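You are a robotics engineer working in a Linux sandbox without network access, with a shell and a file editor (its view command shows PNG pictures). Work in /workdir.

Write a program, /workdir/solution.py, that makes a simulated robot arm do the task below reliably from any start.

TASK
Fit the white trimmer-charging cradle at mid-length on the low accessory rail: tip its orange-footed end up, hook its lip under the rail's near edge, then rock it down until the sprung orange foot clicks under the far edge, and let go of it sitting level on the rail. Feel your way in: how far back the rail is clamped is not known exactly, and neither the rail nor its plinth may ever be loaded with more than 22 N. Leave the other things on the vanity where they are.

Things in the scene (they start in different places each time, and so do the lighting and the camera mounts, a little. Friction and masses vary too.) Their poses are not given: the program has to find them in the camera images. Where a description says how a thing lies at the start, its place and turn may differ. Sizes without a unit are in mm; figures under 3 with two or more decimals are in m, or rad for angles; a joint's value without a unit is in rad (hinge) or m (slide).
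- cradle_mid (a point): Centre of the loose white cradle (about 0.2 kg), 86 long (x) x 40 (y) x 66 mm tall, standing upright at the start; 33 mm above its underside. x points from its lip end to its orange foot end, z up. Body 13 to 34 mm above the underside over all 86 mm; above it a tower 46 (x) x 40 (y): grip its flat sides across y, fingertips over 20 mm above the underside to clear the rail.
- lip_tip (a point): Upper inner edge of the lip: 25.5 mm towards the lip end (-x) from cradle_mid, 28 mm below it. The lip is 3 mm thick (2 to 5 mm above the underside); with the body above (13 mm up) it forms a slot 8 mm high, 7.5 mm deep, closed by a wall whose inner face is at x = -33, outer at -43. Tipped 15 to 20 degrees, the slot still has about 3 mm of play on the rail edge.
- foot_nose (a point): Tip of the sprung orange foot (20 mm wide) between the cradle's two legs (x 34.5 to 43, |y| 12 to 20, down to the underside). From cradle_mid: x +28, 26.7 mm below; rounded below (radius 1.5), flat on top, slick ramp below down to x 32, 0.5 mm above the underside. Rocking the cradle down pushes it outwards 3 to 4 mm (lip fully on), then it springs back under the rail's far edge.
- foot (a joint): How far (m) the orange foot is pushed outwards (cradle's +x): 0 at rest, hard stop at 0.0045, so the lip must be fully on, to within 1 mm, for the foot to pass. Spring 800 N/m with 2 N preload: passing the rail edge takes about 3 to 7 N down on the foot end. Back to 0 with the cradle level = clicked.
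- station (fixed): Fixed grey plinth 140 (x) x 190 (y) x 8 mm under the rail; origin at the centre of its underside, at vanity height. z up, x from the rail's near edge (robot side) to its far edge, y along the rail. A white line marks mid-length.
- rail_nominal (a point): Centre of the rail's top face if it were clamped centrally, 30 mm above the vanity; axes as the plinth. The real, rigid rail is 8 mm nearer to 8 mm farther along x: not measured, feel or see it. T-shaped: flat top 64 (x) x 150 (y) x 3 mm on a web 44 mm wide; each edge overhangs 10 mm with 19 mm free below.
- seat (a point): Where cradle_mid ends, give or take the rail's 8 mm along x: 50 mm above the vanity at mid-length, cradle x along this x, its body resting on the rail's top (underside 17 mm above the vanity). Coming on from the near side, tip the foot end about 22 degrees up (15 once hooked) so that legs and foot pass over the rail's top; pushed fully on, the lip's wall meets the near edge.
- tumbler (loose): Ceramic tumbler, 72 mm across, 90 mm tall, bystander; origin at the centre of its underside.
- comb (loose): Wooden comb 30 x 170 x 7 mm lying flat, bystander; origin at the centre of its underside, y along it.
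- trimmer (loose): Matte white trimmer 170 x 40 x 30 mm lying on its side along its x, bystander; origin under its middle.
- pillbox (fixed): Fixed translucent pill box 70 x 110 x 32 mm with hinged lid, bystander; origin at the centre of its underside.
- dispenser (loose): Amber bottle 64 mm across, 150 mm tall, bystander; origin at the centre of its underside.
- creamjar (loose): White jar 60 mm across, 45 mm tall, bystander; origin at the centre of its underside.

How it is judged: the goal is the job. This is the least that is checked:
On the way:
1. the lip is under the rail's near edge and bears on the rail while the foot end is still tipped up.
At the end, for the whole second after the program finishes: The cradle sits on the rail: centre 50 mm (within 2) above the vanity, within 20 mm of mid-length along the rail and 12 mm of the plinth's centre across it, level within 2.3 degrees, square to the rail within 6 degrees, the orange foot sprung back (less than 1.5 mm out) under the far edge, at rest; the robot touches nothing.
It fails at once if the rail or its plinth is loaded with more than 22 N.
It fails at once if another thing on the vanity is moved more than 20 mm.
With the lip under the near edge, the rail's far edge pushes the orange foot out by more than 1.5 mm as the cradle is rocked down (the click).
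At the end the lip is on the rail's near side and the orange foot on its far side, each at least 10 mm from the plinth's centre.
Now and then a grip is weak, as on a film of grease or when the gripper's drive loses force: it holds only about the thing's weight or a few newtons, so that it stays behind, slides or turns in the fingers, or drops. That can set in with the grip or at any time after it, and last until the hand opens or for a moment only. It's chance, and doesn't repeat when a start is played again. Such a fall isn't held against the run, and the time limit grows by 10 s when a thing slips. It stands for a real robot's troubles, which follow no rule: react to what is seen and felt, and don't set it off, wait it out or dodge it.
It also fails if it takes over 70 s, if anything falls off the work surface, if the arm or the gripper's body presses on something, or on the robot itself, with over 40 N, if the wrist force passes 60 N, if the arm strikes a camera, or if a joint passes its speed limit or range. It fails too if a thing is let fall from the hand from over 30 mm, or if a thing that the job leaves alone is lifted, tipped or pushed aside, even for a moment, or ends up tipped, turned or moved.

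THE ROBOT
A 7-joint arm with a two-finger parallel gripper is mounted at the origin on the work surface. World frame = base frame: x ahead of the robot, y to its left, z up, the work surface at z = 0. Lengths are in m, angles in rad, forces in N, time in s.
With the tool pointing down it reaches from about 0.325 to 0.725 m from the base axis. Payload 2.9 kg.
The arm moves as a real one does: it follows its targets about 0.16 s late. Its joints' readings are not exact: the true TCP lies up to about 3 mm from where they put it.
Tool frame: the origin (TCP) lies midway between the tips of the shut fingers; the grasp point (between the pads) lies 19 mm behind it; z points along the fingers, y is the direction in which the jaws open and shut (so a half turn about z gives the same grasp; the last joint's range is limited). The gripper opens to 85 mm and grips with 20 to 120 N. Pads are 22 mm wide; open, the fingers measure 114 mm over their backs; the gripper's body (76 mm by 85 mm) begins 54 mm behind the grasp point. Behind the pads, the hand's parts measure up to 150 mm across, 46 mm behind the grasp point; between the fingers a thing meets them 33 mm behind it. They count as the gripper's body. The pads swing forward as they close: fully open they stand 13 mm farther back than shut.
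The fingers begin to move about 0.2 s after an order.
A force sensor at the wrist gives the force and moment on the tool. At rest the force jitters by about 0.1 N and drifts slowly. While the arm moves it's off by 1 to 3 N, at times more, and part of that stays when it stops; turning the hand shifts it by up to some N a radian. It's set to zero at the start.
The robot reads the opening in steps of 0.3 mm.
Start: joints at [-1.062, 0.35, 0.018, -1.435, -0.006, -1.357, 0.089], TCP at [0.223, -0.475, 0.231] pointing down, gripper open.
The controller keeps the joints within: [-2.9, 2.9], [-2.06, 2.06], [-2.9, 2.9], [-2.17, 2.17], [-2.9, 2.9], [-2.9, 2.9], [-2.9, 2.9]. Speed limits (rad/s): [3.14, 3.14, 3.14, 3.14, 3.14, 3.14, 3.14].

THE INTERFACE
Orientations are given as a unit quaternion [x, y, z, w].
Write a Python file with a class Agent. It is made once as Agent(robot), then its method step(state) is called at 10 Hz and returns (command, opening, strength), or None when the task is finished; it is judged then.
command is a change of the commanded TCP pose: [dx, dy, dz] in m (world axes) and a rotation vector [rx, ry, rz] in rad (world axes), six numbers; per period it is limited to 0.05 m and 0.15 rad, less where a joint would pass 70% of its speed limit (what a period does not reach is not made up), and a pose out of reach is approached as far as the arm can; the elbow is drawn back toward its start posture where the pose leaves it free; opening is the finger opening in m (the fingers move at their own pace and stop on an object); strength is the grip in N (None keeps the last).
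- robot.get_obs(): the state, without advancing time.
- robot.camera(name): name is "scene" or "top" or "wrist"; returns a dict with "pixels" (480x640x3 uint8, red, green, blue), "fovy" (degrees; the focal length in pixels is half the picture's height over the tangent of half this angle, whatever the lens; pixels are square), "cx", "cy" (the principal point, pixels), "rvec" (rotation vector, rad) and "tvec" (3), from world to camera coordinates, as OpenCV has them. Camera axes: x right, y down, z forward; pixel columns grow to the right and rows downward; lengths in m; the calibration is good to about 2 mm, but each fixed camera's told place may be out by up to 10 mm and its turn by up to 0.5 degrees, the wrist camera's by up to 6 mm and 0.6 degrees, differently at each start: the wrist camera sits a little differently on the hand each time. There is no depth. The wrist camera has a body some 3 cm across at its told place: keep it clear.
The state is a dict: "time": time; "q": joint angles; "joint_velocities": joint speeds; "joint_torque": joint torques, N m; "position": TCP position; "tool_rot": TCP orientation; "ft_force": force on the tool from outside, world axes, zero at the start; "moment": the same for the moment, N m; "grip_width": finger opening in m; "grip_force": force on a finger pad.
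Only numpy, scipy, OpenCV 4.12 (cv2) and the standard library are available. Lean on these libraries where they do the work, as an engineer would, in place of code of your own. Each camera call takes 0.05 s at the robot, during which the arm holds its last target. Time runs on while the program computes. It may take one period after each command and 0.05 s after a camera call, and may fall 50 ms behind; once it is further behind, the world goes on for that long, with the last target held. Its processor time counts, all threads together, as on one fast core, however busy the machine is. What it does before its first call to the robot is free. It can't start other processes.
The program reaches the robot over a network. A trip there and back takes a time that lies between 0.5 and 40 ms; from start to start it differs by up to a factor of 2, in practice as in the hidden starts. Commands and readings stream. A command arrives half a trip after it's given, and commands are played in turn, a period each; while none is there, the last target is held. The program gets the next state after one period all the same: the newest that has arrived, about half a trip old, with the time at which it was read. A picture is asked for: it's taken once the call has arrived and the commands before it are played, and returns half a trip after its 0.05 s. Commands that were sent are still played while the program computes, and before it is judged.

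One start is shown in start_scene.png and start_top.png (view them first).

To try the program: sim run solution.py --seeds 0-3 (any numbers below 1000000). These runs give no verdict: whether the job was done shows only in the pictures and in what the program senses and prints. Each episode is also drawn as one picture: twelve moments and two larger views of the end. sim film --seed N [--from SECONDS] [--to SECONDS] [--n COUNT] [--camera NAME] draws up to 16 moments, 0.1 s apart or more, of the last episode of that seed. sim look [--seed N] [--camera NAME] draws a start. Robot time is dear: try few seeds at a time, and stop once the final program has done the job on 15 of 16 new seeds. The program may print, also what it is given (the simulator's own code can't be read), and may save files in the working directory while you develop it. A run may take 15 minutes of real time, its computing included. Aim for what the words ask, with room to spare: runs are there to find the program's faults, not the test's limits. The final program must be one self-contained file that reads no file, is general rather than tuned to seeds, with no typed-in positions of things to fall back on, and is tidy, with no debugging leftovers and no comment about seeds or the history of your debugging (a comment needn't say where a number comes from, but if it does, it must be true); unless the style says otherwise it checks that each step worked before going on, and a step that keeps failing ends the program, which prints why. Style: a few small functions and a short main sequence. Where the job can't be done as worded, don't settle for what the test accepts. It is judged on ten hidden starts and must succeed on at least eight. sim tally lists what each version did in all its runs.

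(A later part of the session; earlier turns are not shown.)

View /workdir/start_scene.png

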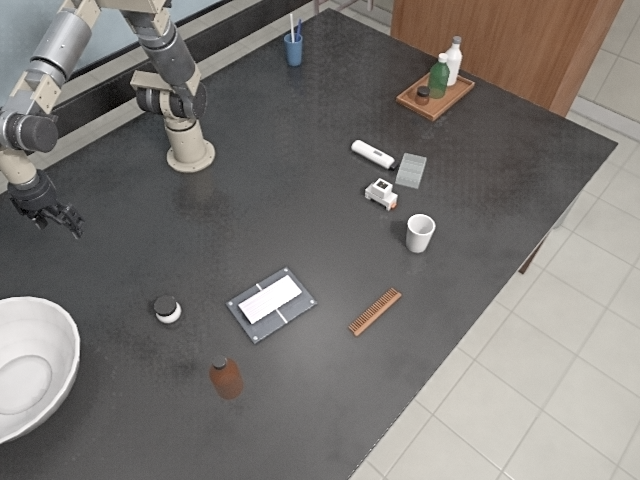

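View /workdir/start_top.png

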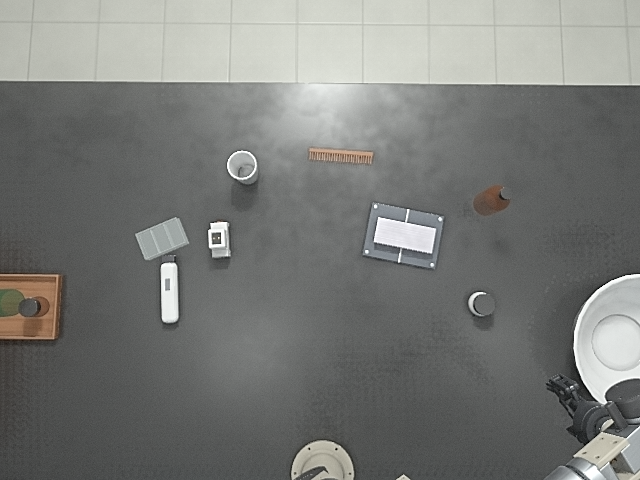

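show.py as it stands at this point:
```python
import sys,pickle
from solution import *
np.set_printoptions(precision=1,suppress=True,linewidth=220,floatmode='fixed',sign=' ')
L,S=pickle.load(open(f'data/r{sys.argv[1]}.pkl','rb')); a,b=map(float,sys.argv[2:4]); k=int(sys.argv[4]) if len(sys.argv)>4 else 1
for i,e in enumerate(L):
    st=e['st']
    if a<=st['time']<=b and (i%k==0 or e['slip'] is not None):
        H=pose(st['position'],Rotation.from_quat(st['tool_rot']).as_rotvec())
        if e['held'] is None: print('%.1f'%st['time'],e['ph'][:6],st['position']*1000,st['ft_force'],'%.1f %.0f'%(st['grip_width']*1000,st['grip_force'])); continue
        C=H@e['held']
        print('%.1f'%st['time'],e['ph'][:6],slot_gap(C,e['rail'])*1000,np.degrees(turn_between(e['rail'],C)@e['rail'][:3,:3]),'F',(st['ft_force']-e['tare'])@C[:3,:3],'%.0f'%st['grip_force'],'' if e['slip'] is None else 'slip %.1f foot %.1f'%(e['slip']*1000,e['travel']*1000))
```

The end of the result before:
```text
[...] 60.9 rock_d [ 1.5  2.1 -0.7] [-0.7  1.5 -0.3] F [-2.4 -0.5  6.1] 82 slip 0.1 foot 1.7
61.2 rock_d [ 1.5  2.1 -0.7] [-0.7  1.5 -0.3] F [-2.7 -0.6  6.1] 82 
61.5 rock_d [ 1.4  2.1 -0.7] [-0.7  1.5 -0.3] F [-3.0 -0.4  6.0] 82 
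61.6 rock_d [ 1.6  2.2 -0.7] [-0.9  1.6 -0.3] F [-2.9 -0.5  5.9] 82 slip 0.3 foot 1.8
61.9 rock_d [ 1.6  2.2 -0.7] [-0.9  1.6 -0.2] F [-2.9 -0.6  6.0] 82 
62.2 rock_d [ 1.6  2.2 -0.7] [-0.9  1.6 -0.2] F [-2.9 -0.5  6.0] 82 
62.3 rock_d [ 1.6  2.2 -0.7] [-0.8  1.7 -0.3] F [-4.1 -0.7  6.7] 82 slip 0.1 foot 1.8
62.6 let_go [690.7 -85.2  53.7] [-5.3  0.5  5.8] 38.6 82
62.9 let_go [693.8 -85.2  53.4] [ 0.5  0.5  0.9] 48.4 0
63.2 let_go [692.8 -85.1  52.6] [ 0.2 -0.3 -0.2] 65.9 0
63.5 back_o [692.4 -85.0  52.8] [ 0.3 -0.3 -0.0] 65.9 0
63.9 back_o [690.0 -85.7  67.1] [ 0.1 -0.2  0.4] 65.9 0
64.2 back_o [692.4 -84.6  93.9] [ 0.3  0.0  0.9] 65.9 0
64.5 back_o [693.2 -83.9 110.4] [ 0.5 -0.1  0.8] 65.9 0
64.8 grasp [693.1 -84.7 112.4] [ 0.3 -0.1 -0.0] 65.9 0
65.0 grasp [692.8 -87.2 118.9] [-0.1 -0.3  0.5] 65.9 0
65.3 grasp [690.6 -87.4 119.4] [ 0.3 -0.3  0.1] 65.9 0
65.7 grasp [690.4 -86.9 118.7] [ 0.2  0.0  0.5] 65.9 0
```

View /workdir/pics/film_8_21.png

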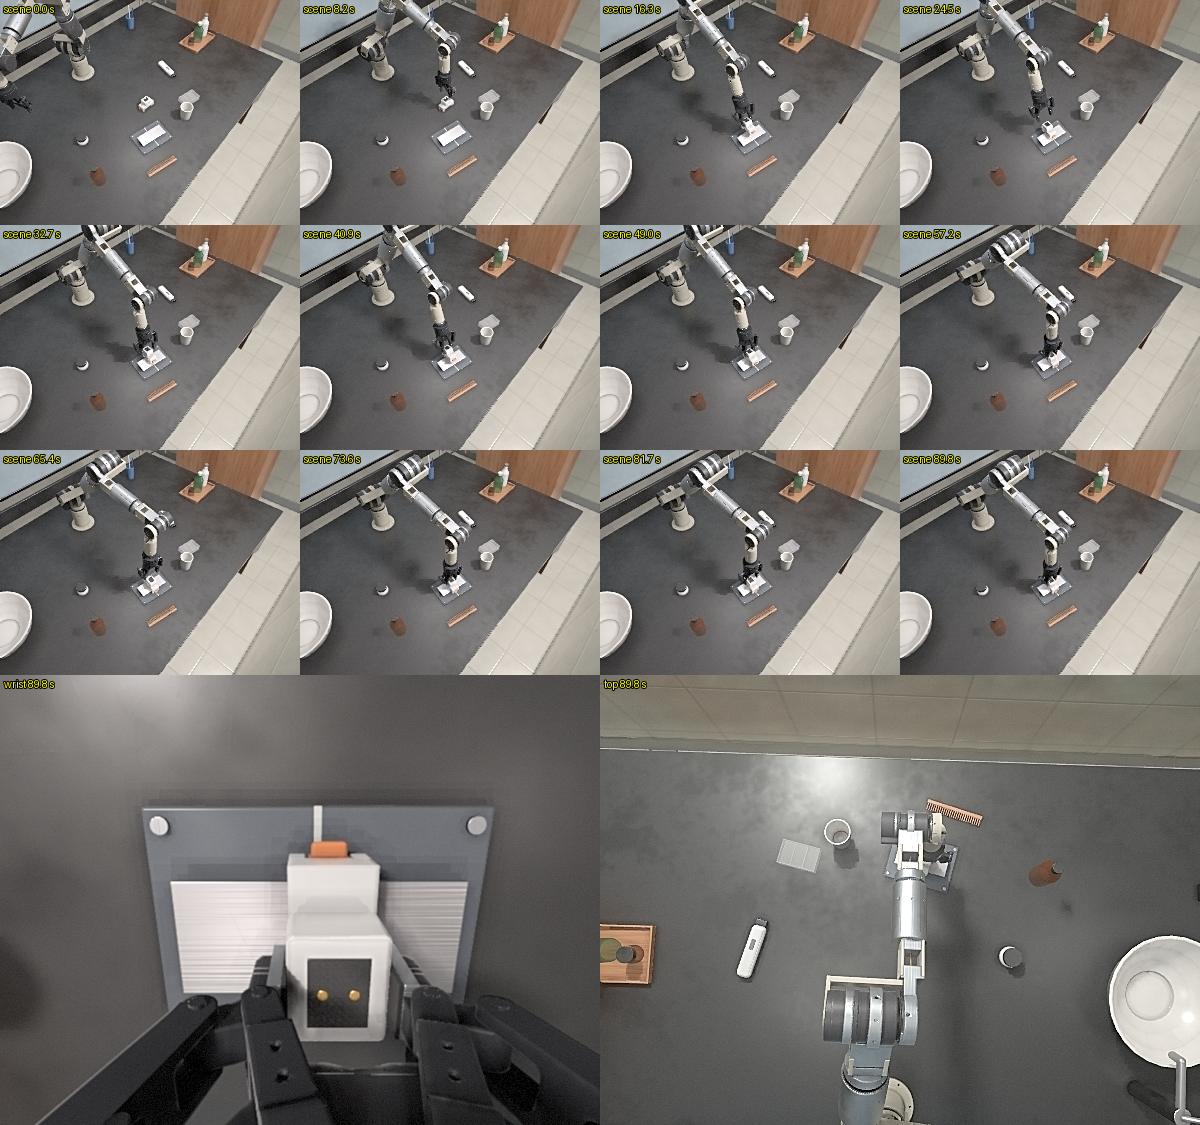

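```bash
cd /workdir; python3 show.py 0826 16 36 2; python3 show.py 1194 19 38 5; python3 show.py 21 9 18 4; python3 -c "
import pickle,cv2,numpy as np
im=[]
for k in ('0826','1194','21','2953'):
    L,S=pickle.load(open(f'data/r{k}.pkl','rb'))
    im.append(np.vstack([cv2.resize(S[i][2]['pixels'][140:390,230:430,::-1],None,fx=2.2,fy=2.2) for i in (5,-2)]))
cv2.imwrite('m.png',np.hstack(im))"
```

View /workdir/m.png

```text
16.1 bring_ [ -9.6   5.2 -79.3] [ -1.0 -22.8   2.6] F [-0.4  0.7  0.2] 83 slip 2.0 foot 0.9
16.4 bring_ [ -8.1   5.1 -77.3] [ -1.4 -22.8   3.3] F [-0.3  0.7 -0.0] 83 
16.6 bring_ [ -5.0   4.1 -71.6] [ -1.2 -22.6   3.5] F [-0.1  0.6  0.1] 83 
16.8 bring_ [  0.8   2.8 -60.1] [ -0.9 -22.2   3.6] F [-0.6  0.5  0.4] 83 
17.0 bring_ [  7.3   0.3 -46.6] [ -0.5 -21.9   3.9] F [-0.1 -0.1  0.5] 83 
17.2 bring_ [ 11.9   0.1 -35.9] [ -0.3 -21.6   4.0] F [-0.2  0.6 -0.2] 83 
17.4 bring_ [ 13.2   1.3 -31.8] [ -0.1 -21.6   3.6] F [-0.4  0.2 -0.1] 83 
17.5 bring_ [ 13.3   1.3 -31.4] [  0.1 -21.5   3.4] F [-0.3 -0.0 -0.1] 83 slip 0.2 foot 0.7
17.6 bring_ [ 13.5   0.9 -31.0] [  0.1 -21.5   3.4] F [-0.2  0.3 -0.0] 83 
17.9 bring_ [ 13.6   0.7 -30.0] [  0.2 -21.5   3.4] F [-0.4  0.2  0.1] 83 
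18.1 bring_ [ 13.6   0.7 -26.6] [  0.1 -21.5   3.4] F [-0.2  0.4  0.5] 83 
18.2 bring_ [ 13.6   0.8 -21.3] [  0.1 -21.5   3.4] F [-0.0 -0.0 -0.1] 83 
18.4 bring_ [ 13.6   0.9 -15.8] [  0.0 -21.5   3.4] F [-0.0  0.1 -0.0] 83 
18.6 bring_ [ 13.6   1.1 -11.7] [ -0.0 -21.5   3.4] F [-0.3  0.5 -0.1] 83 
18.9 bring_ [ 13.5   1.1 -10.1] [ -0.0 -21.5   3.4] F [-0.3  0.4  0.0] 83 
19.1 bring_ [13.5  1.0 -9.9] [ -0.0 -21.5   3.4] F [-0.2  0.2  0.2] 83 
19.2 bring_ [13.8  0.1 -9.4] [  0.0 -21.5   3.2] F [-0.2  0.3 -0.0] 83 
19.4 bring_ [13.8  0.4 -9.5] [ -0.0 -21.6   2.7] F [-0.3  0.5  0.1] 83 
19.6 bring_ [13.6  0.6 -9.5] [ -0.0 -21.7   2.3] F [-0.2  0.3  0.2] 83 
19.9 bring_ [13.7  0.6 -9.5] [ -0.0 -21.7   1.9] F [-0.2  0.5  0.1] 83 
20.1 bring_ [13.6  0.6 -9.5] [ -0.0 -21.8   1.6] F [-0.2  0.4  0.0] 83 
20.2 bring_ [13.7  0.6 -9.4] [ -0.1 -21.8   1.4] F [-0.1  0.6 -0.0] 83 slip 0.1 foot 0.6
20.5 bring_ [13.7  0.5 -9.3] [ -0.1 -21.8   1.2] F [-0.1  0.5 -0.1] 83 
20.7 lower_ [13.7  0.5 -9.3] [ -0.1 -21.8   1.1] F [-0.0  0.0  0.0] 83 
20.9 lower_ [13.9  0.9 -9.1] [ -0.1 -21.8   1.1] F [-0.1 -0.1  0.2] 83 
21.1 lower_ [14.6  1.4 -8.0] [ -0.1 -21.7   1.1] F [-0.3 -0.4 -0.2] 83 
21.3 lower_ [15.4  1.6 -6.8] [ -0.2 -21.5   1.1] F [ 0.2 -0.5  0.3] 83 
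21.5 lower_ [14.9  1.3 -6.1] [ -0.1 -21.4   1.1] F [ 0.2 -0.1  0.0] 83 
21.7 lower_ [14.2  0.9 -5.4] [ -0.1 -21.3   1.1] F [-0.1 -0.2  0.1] 83 
21.9 lower_ [14.0  0.7 -4.7] [ -0.1 -21.2   1.1] F [-0.2  0.0  0.0] 83 
22.1 lower_ [13.9  0.6 -3.9] [ -0.1 -21.1   1.1] F [-0.1 -0.3  0.0] 83 
22.3 lower_ [13.9  0.6 -3.0] [ -0.1 -21.0   1.1] F [ 0.1 -0.2  0.3] 83 
22.5 lower_ [13.9  0.6 -2.2] [ -0.1 -20.8   1.1] F [ 0.2 -0.0  0.4] 83 
22.7 lower_ [13.9  0.6 -1.4] [ -0.1 -20.7   1.1] F [-0.2 -0.2  0.1] 83 
22.9 slide_ [13.8  0.5 -0.6] [ -0.1 -20.6   1.1] F [-0.4  0.1  4.2] 84 
23.1 slide_ [13.7  0.5 -0.4] [ -0.1 -20.5   1.2] F [-1.6 -0.8 12.7] 85 
23.3 slide_ [13.6  0.4 -0.6] [ -0.1 -20.3   1.2] F [-1.0 -0.4  4.6] 84 
23.5 slide_ [12.8  0.3 -1.0] [ -0.1 -20.2   1.1] F [-0.4 -0.0  0.1] 83 
23.7 slide_ [11.8  0.5 -1.3] [ -0.1 -20.2   1.1] F [-0.2 -0.3  0.2] 83 slip 0.1 foot 0.5
24.0 slide_ [10.7  0.5 -1.4] [ -0.0 -20.1   1.1] F [-0.1 -0.0  0.1] 83 
24.2 slide_ [10.1  0.7 -1.1] [ -0.1 -20.0   1.2] F [-0.2 -0.1 -0.0] 83 
24.4 slide_ [ 9.3  0.9 -0.8] [ -0.1 -19.8   1.2] F [-0.6  0.1  1.0] 83 
24.6 slide_ [ 8.6  0.7 -0.8] [  0.1 -19.7   1.2] F [-0.9 -0.2  3.7] 83 slip 0.3 foot 0.4
24.9 slide_ [ 7.8  0.6 -0.7] [  0.1 -19.5   1.2] F [-1.1 -0.1  5.2] 84 
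25.1 slide_ [ 7.1  0.5 -0.8] [  0.2 -19.4   1.2] F [-0.6 -0.1  2.5] 84 
25.3 slide_ [ 6.3  0.5 -1.0] [  0.2 -19.3   1.2] F [-0.3  0.1  0.6] 84 
25.5 slide_ [ 5.7  0.6 -0.9] [ -0.0 -19.2   1.2] F [-0.1 -0.0  0.7] 83 slip 0.2 foot 0.5
25.8 slide_ [ 5.0  0.7 -0.8] [ -0.0 -19.0   1.2] F [-0.4 -0.0  1.7] 83 
26.0 slide_ [ 4.3  0.7 -0.7] [ -0.0 -18.9   1.2] F [-0.6  0.0  3.0] 83 
26.2 slide_ [ 3.5  0.7 -0.7] [ -0.0 -18.8   1.2] F [-0.7 -0.0  2.9] 83 
26.4 slide_ [ 2.8  0.5 -0.8] [  0.2 -18.6   1.2] F [-0.6 -0.1  2.2] 83 slip 0.2 foot 0.5
26.7 slide_ [ 2.0  0.5 -0.9] [  0.2 -18.5   1.2] F [-0.5 -0.1  1.7] 83 
26.9 slide_ [ 1.3  0.5 -0.9] [  0.2 -18.4   1.2] F [-0.2 -0.0  1.6] 83 
27.1 slide_ [ 0.6  0.5 -0.8] [  0.2 -18.3   1.2] F [-0.5  0.0  2.1] 83 
27.3 slide_ [ 0.3  0.5 -0.8] [  0.2 -18.1   1.1] F [-1.5 -0.0  2.9] 83 slip 0.0 foot 0.5
27.6 slide_ [ 0.1  0.5 -0.8] [  0.2 -17.9   1.2] F [-3.1 -0.2  2.8] 84 
27.8 slide_ [ 0.0  0.5 -0.8] [  0.2 -17.7   1.2] F [-4.8 -0.3  2.1] 84 
27.9 hook [-0.1  0.5 -0.8] [  0.1 -17.6   1.2] F [-5.5 -0.6  1.8] 84 
28.1 hook [-0.0  0.4 -0.9] [  0.1 -17.4   1.2] F [-5.5 -0.4  0.1] 83 
28.4 hook [-0.0  0.1 -1.4] [  0.2 -17.2   1.2] F [-5.6 -0.5 -0.7] 83 
28.6 hook [-0.0 -0.2 -2.0] [  0.2 -17.0   1.3] F [-5.6 -0.5 -0.6] 83 
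28.8 hook [ 0.1 -0.5 -2.5] [  0.1 -16.7   1.3] F [-5.6 -0.6 -0.4] 83 slip 0.2 foot 0.7
29.0 hook [ 0.0 -0.3 -3.1] [  0.1 -16.5   1.3] F [-5.8  0.3 -0.7] 83 
29.2 hook [ 0.0 -0.0 -3.5] [  0.1 -16.3   1.2] F [-5.6  0.3 -0.6] 83 
29.4 hook [ 0.1  0.4 -4.0] [  0.1 -16.1   1.2] F [-5.1  0.4 -2.7] 83 
29.6 rock_d [ 0.3  0.4 -4.3] [  0.1 -15.9   1.2] F [ -3.7   0.6 -10.1] 82 
29.8 rock_d [ 0.4  0.5 -4.4] [  0.2 -15.6   1.2] F [ -4.0   1.1 -12.5] 82 
30.0 rock_d [-0.0  1.5 -3.5] [  0.0 -15.2   1.4] F [-5.9  0.4  1.1] 84 
30.1 rock_d [-0.1  1.2 -3.1] [  0.6 -14.9   1.5] F [-5.9  0.1  1.1] 84 slip 0.6 foot 0.3
30.3 rock_d [-0.1  1.2 -2.6] [  0.6 -14.5   1.5] F [-5.7  0.3  1.1] 84 
30.5 rock_d [-0.1  1.2 -2.4] [  0.6 -14.0   1.5] F [-5.7  0.0  0.9] 84 
30.7 rock_d [-0.2  1.2 -2.3] [  0.6 -13.4   1.5] F [-5.5 -0.0  1.3] 84 
30.8 rock_d [-0.0  1.1 -2.2] [  0.7 -12.9   1.5] F [-5.5  0.1  1.1] 84 slip 0.2 foot 0.4
31.0 rock_d [-0.1  1.1 -2.1] [  0.7 -12.4   1.5] F [-5.0 -0.1  1.1] 84 
31.2 rock_d [-0.0  0.7 -1.6] [  0.7 -11.9   1.5] F [-3.9 -0.3  0.6] 84 
31.4 rock_d [-0.1  0.1 -1.1] [  0.8 -11.2   1.4] F [-2.4 -1.0  3.6] 84 
31.5 rock_d [-0.1 -0.4 -1.5] [  1.2 -10.6   1.3] F [-2.4 -0.8  6.2] 84 slip 0.6 foot 0.7
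31.7 rock_d [-0.2 -0.4 -1.4] [  1.3 -10.1   1.1] F [-2.4 -0.5  8.7] 85 
31.9 rock_d [-0.1 -0.4 -1.5] [ 1.3 -9.5  1.2] F [-2.0 -0.4  6.4] 85 
32.1 rock_d [ 0.0 -0.5 -1.6] [ 1.2 -8.8  1.3] F [-0.5 -0.2  3.7] 84 
32.2 rock_d [ 0.0  0.8 -1.1] [-0.1 -8.9  1.3] F [-0.2 -0.3  3.3] 84 slip 1.4 foot 0.8
32.4 rock_d [ 0.0  0.7 -1.2] [-0.1 -8.3  1.3] F [-0.1 -0.2  2.6] 84 
32.6 rock_d [ 0.0  0.7 -1.3] [-0.1 -7.8  1.3] F [ 0.0  0.3  2.7] 84 
32.8 rock_d [-0.1  0.7 -1.2] [-0.2 -7.0  1.4] F [-0.4  0.4  4.1] 84 
32.9 rock_d [-0.1  0.6 -1.1] [-0.1 -6.7  1.4] F [-1.0  0.4  5.6] 84 slip 0.1 foot 2.6
33.0 rock_d [-0.2  0.6 -1.1] [-0.1 -6.1  1.4] F [-1.8  0.4  8.0] 84 
33.2 rock_d [-0.2  0.6 -1.0] [-0.1 -5.6  1.4] F [-1.5  0.1  8.2] 84 
33.4 rock_d [-0.2  0.6 -1.1] [-0.1 -4.9  1.4] F [-2.1  0.5  7.1] 84 
33.5 rock_d [-0.5 -0.6 -1.6] [ 1.1 -4.3  1.4] F [-1.2  0.5  5.9] 84 slip 1.3 foot 3.9
33.7 rock_d [-0.5 -0.7 -1.6] [ 1.1 -3.7  1.4] F [-1.7  0.1  5.1] 84 
33.9 rock_d [-0.5 -0.7 -1.6] [ 1.1 -3.2  1.4] F [-1.8  0.1  4.3] 84 
34.1 rock_d [-0.6 -0.7 -1.6] [ 1.1 -2.5  1.4] F [-2.7  0.1  5.5] 84 
34.2 let_go [455.3 -41.2  58.5] [-3.5  1.4  4.4] 38.6 84
34.4 let_go [455.6 -41.3  58.2] [-3.9  2.0  5.5] 38.6 84
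34.6 let_go [456.9 -42.0  57.7] [ 0.4 -0.1  1.0] 46.9 0
34.8 let_go [456.9 -42.2  56.9] [ 0.8 -0.1 -0.0] 65.9 0
35.0 back_o [457.1 -41.9  58.0] [-0.2  0.1  0.4] 65.9 0
35.3 back_o [456.6 -41.7  58.9] [-0.5 -0.0  0.1] 65.9 0
35.5 back_o [454.4 -41.7  65.0] [ 0.5  0.4  0.1] 65.9 0
35.7 back_o [453.8 -41.6  79.8] [ 0.3 -0.3 -0.3] 65.9 0
35.9 back_o [454.7 -41.5  98.2] [-0.5  0.6  0.4] 65.9 0
19.1 bring_ [ 14.1   0.1 -28.7] [  0.6 -21.6   5.9] F [ 0.0  0.1 -0.3] 83 
19.6 bring_ [ 15.0   1.4 -15.8] [  0.2 -21.4   5.7] F [ 0.3  0.3  0.0] 83 
20.1 bring_ [14.5  1.1 -9.6] [  0.0 -21.3   5.8] F [ 0.3  0.1 -0.1] 83 
20.6 bring_ [14.1 -0.0 -8.5] [  0.1 -21.4   4.6] F [-0.0  0.2 -0.1] 83 
21.1 bring_ [15.0  0.5 -8.6] [  0.1 -21.6   2.9] F [ 0.2  0.4 -0.0] 83 
21.6 bring_ [14.1  0.7 -9.7] [ -0.0 -21.8   1.9] F [ 0.1  0.2 -0.2] 83 
22.0 bring_ [14.6  1.4 -8.9] [ -0.8 -21.7   1.1] F [ 0.1  0.0 -0.1] 83 slip 1.3 foot 1.1
22.2 bring_ [14.6  1.4 -8.9] [ -0.8 -21.7   1.0] F [ 0.0  0.1 -0.2] 83 
22.7 lower_ [14.4  1.5 -8.8] [ -0.8 -21.7   0.9] F [ 0.1 -0.1 -0.1] 83 
23.2 lower_ [15.3  0.5 -6.7] [ -0.7 -21.4   0.9] F [-0.0 -0.1  0.2] 83 
23.7 lower_ [15.0  1.2 -4.2] [ -0.8 -21.0   0.9] F [ 0.1 -0.0  0.1] 83 
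24.2 lower_ [14.7  1.4 -2.2] [ -0.8 -20.7   0.9] F [ 0.1  0.1  0.1] 83 
24.7 lower_ [14.8  1.6 -0.2] [ -0.8 -20.4   0.9] F [ 0.0 -0.3  0.2] 83 
25.2 slide_ [ 14.9   1.7   1.6] [ -0.8 -20.1   0.9] F [-0.6  1.3  6.0] 84 
25.7 slide_ [ 13.7   3.7   1.5] [ -1.2 -19.8   1.5] F [-0.7 -0.5  4.9] 84 
25.9 slide_ [ 11.7   1.3   1.2] [ -0.2 -19.8   1.2] F [-0.7 -0.6  5.4] 84 slip 0.8 foot 0.6
26.3 slide_ [ 10.5   0.0   1.1] [ -0.0 -19.6   1.0] F [-0.7 -0.5  3.4] 84 
26.8 slide_ [ 8.3  0.2  1.2] [ -0.6 -19.4   0.7] F [-0.0  0.2  0.9] 84 slip 0.8 foot 0.8
27.4 slide_ [ 7.4  1.4  1.1] [ -0.7 -19.0   0.9] F [-0.2  0.1  0.7] 83 
27.7 slide_ [ 6.2  1.6  1.0] [ -0.6 -19.0   0.8] F [-0.3  0.3  1.9] 83 slip 0.5 foot 0.8
28.0 slide_ [ 5.4  1.7  1.1] [ -0.6 -18.8   0.8] F [-0.6 -0.0  2.8] 83 
28.5 slide_ [ 3.4  1.5  1.1] [ -0.6 -18.5   0.9] F [-0.5  0.1  3.0] 84 
28.6 slide_ [ 3.3  1.6  1.2] [ -0.9 -18.2   1.0] F [-0.4  0.2  2.9] 84 slip 0.6 foot 1.0
29.1 slide_ [ 2.2  1.0  1.1] [ -0.7 -17.9   0.3] F [-2.1 -0.5  1.9] 84 
29.5 slide_ [ 1.9  0.4  0.9] [ -0.0 -17.7   0.7] F [-4.9  1.2  1.5] 83 slip 0.8 foot 0.4
29.6 hook [ 1.9  0.5  0.9] [ -0.0 -17.6   0.7] F [-5.2  1.4  1.1] 83 
30.1 hook [ 1.9  1.3 -0.0] [ -0.2 -17.2   0.7] F [-6.1 -0.1 -1.1] 83 
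30.4 hook [ 2.1  1.2 -0.7] [ -0.1 -16.8   0.8] F [-5.7 -0.5 -1.1] 83 slip 0.3 foot 1.0
30.7 hook [ 2.1  1.1 -1.2] [ -0.1 -16.5   0.8] F [-5.5 -0.4 -0.8] 83 
31.2 rock_d [ 2.2  0.6 -2.2] [ -0.1 -16.0   0.9] F [-5.4 -1.6 -4.5] 83 
31.7 rock_d [ 2.0  0.6 -1.8] [ -0.1 -15.2   1.0] F [-5.7  0.1  0.9] 83 
31.8 rock_d [ 1.5 -0.0 -1.7] [  0.5 -15.2   1.1] F [-5.9 -0.2  1.3] 83 slip 0.9 foot 0.1
32.3 rock_d [ 1.4 -0.7 -0.9] [  0.5 -14.0   1.2] F [-6.3 -0.3  1.1] 83 
32.5 rock_d [ 1.6 -0.4 -0.4] [  0.1 -13.2   1.1] F [-6.4 -0.1  1.2] 83 slip 0.6 foot 0.3
32.9 rock_d [ 1.5 -0.5 -0.1] [  0.1 -12.2   1.1] F [-5.9  0.1  1.2] 83 
33.2 rock_d [ 1.5 -0.6  0.1] [  0.1 -11.2   1.2] F [-5.4  0.2  1.2] 83 slip 0.1 foot 0.2
33.5 rock_d [ 1.4 -0.6  0.2] [  0.1 -10.4   1.2] F [-5.2  0.4  2.3] 83 
33.9 rock_d [ 1.8  0.2  0.4] [-0.8 -9.0  1.1] F [-5.4  0.5  4.7] 84 slip 1.0 foot 0.6
34.1 rock_d [ 1.8  0.1  0.3] [-0.8 -8.5  1.1] F [-5.1  0.7  4.2] 84 
34.6 rock_d [ 1.4 -0.2  0.0] [-0.7 -7.2  0.8] F [-4.7  0.6  5.0] 84 slip 0.5 foot 1.9
35.1 rock_d [ 1.2 -0.2  0.0] [-0.7 -5.6  0.7] F [-3.6  0.6  9.4] 84 
35.2 rock_d [ 1.0 -1.5 -0.5] [ 0.6 -5.0  0.7] F [-3.6  0.4  9.0] 84 slip 1.3 foot 3.2
35.7 rock_d [ 1.1 -1.6 -0.6] [ 0.5 -3.5  0.7] F [-3.0 -0.0  7.8] 84 
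35.9 rock_d [ 1.2 -1.7 -0.7] [ 0.7 -2.7  0.7] F [-3.1 -0.1  7.3] 84 slip 0.3 foot 3.5
36.3 rock_d [ 1.2 -1.8 -0.8] [ 0.7 -1.6  0.7] F [-2.8 -0.6  7.6] 84 
36.6 let_go [ 432.2 -239.2   51.2] [-2.9 -1.0  5.9] 38.9 84
36.9 let_go [ 432.4 -239.1   51.0] [-3.1 -1.1  5.6] 38.9 84
37.4 back_o [ 431.8 -240.1   50.7] [ 0.2 -0.3 -0.5] 65.9 0
38.0 back_o [ 426.2 -240.2   61.8] [ 0.1  0.2 -0.8] 65.9 0
9.2 grasp [ 523.8   62.0   41.6] [ 0.6  0.6 -0.2] 65.9 0
9.6 grasp [ 523.9   62.0   37.3] [ 0.2 -0.0  0.2] 65.9 0
10.0 grasp [ 523.9   62.3   36.8] [ 0.2  0.1  0.0] 65.9 0
10.4 grasp [ 524.1   62.3   36.5] [ 0.7 -0.7 -1.6] 41.6 0
10.9 bring_ [ 158.0  148.0   17.3] [  0.5   0.4 -80.9] F [ 0.2  0.4  2.9] 38 
11.3 bring_ [ 156.4  153.0   13.7] [ -0.3   0.7 -80.9] F [-0.0 -0.1 -2.5] 37 
11.7 bring_ [157.2 148.8  -2.5] [  0.2   0.4 -80.9] F [-0.2  0.3 -2.1] 37 
11.9 bring_ [158.1 148.7  -1.0] [  0.1   1.0 -80.7] F [ 0.0  0.0  0.0] 37 slip 0.8 foot 1.8
12.1 bring_ [158.1 148.8  -3.0] [  0.0   1.1 -80.7] F [ 0.2  0.1 -0.6] 37 
12.5 bring_ [158.4 148.7 -48.5] [  0.0   1.0 -80.7] F [ 0.4 -0.3 -0.1] 37 
12.9 bring_ [158.3 149.8 -85.3] [ -0.1   1.0 -80.7] F [-0.1 -0.3  0.2] 37 
13.3 bring_ [159.8 141.5 -91.2] [ -0.2   0.4 -78.7] F [-0.1  0.2 -0.3] 37 
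13.7 bring_ [ 150.7   75.3 -103.5] [ -2.8  -4.3 -60.6] F [-0.1 -0.1 -0.1] 37 
14.1 bring_ [  79.7   -2.0 -106.0] [ -3.5 -13.1 -30.4] F [ 0.7 -0.0  0.2] 37 
14.5 bring_ [  7.7  -4.4 -87.6] [ -1.6 -20.1  -5.8] F [-0.2  0.9  0.5] 37 
14.9 bring_ [ -8.6   1.2 -80.8] [  0.3 -22.4   0.2] F [-0.7 -0.1  0.3] 38 slip 0.7 foot 0.7
15.4 bring_ [ -7.5   3.2 -76.9] [  0.4 -22.7  -0.2] F [ 0.4 -0.4 -0.1] 38 
15.8 bring_ [  5.4   0.1 -50.5] [  0.1 -22.2   0.1] F [ 0.4  0.2  0.1] 38 
16.2 bring_ [ 13.0   0.8 -32.3] [ -0.1 -22.1  -0.0] F [-0.0  0.3 -0.3] 38 
16.4 bring_ [ 17.4   1.0 -30.8] [ -0.0 -20.0  -0.1] F [ 0.2  0.1 -0.3] 38 slip 3.1 foot 0.4
16.7 bring_ [ 18.7   1.3 -29.9] [ -0.0 -19.9  -0.1] F [-0.0 -0.1 -0.0] 38 
17.1 bring_ [ 15.2   0.8 -23.9] [ -0.0 -20.7  -0.0] F [ 0.1  0.2  0.3] 38 
17.5 bring_ [ 12.7   0.6 -13.5] [ -0.1 -21.9  -0.0] F [ 0.2  0.3 -0.4] 38 
17.9 bring_ [13.9  1.1 -9.7] [ -0.2 -22.1   0.0] F [-0.1  0.2 -0.0] 38 slip 0.1 foot 0.4
```

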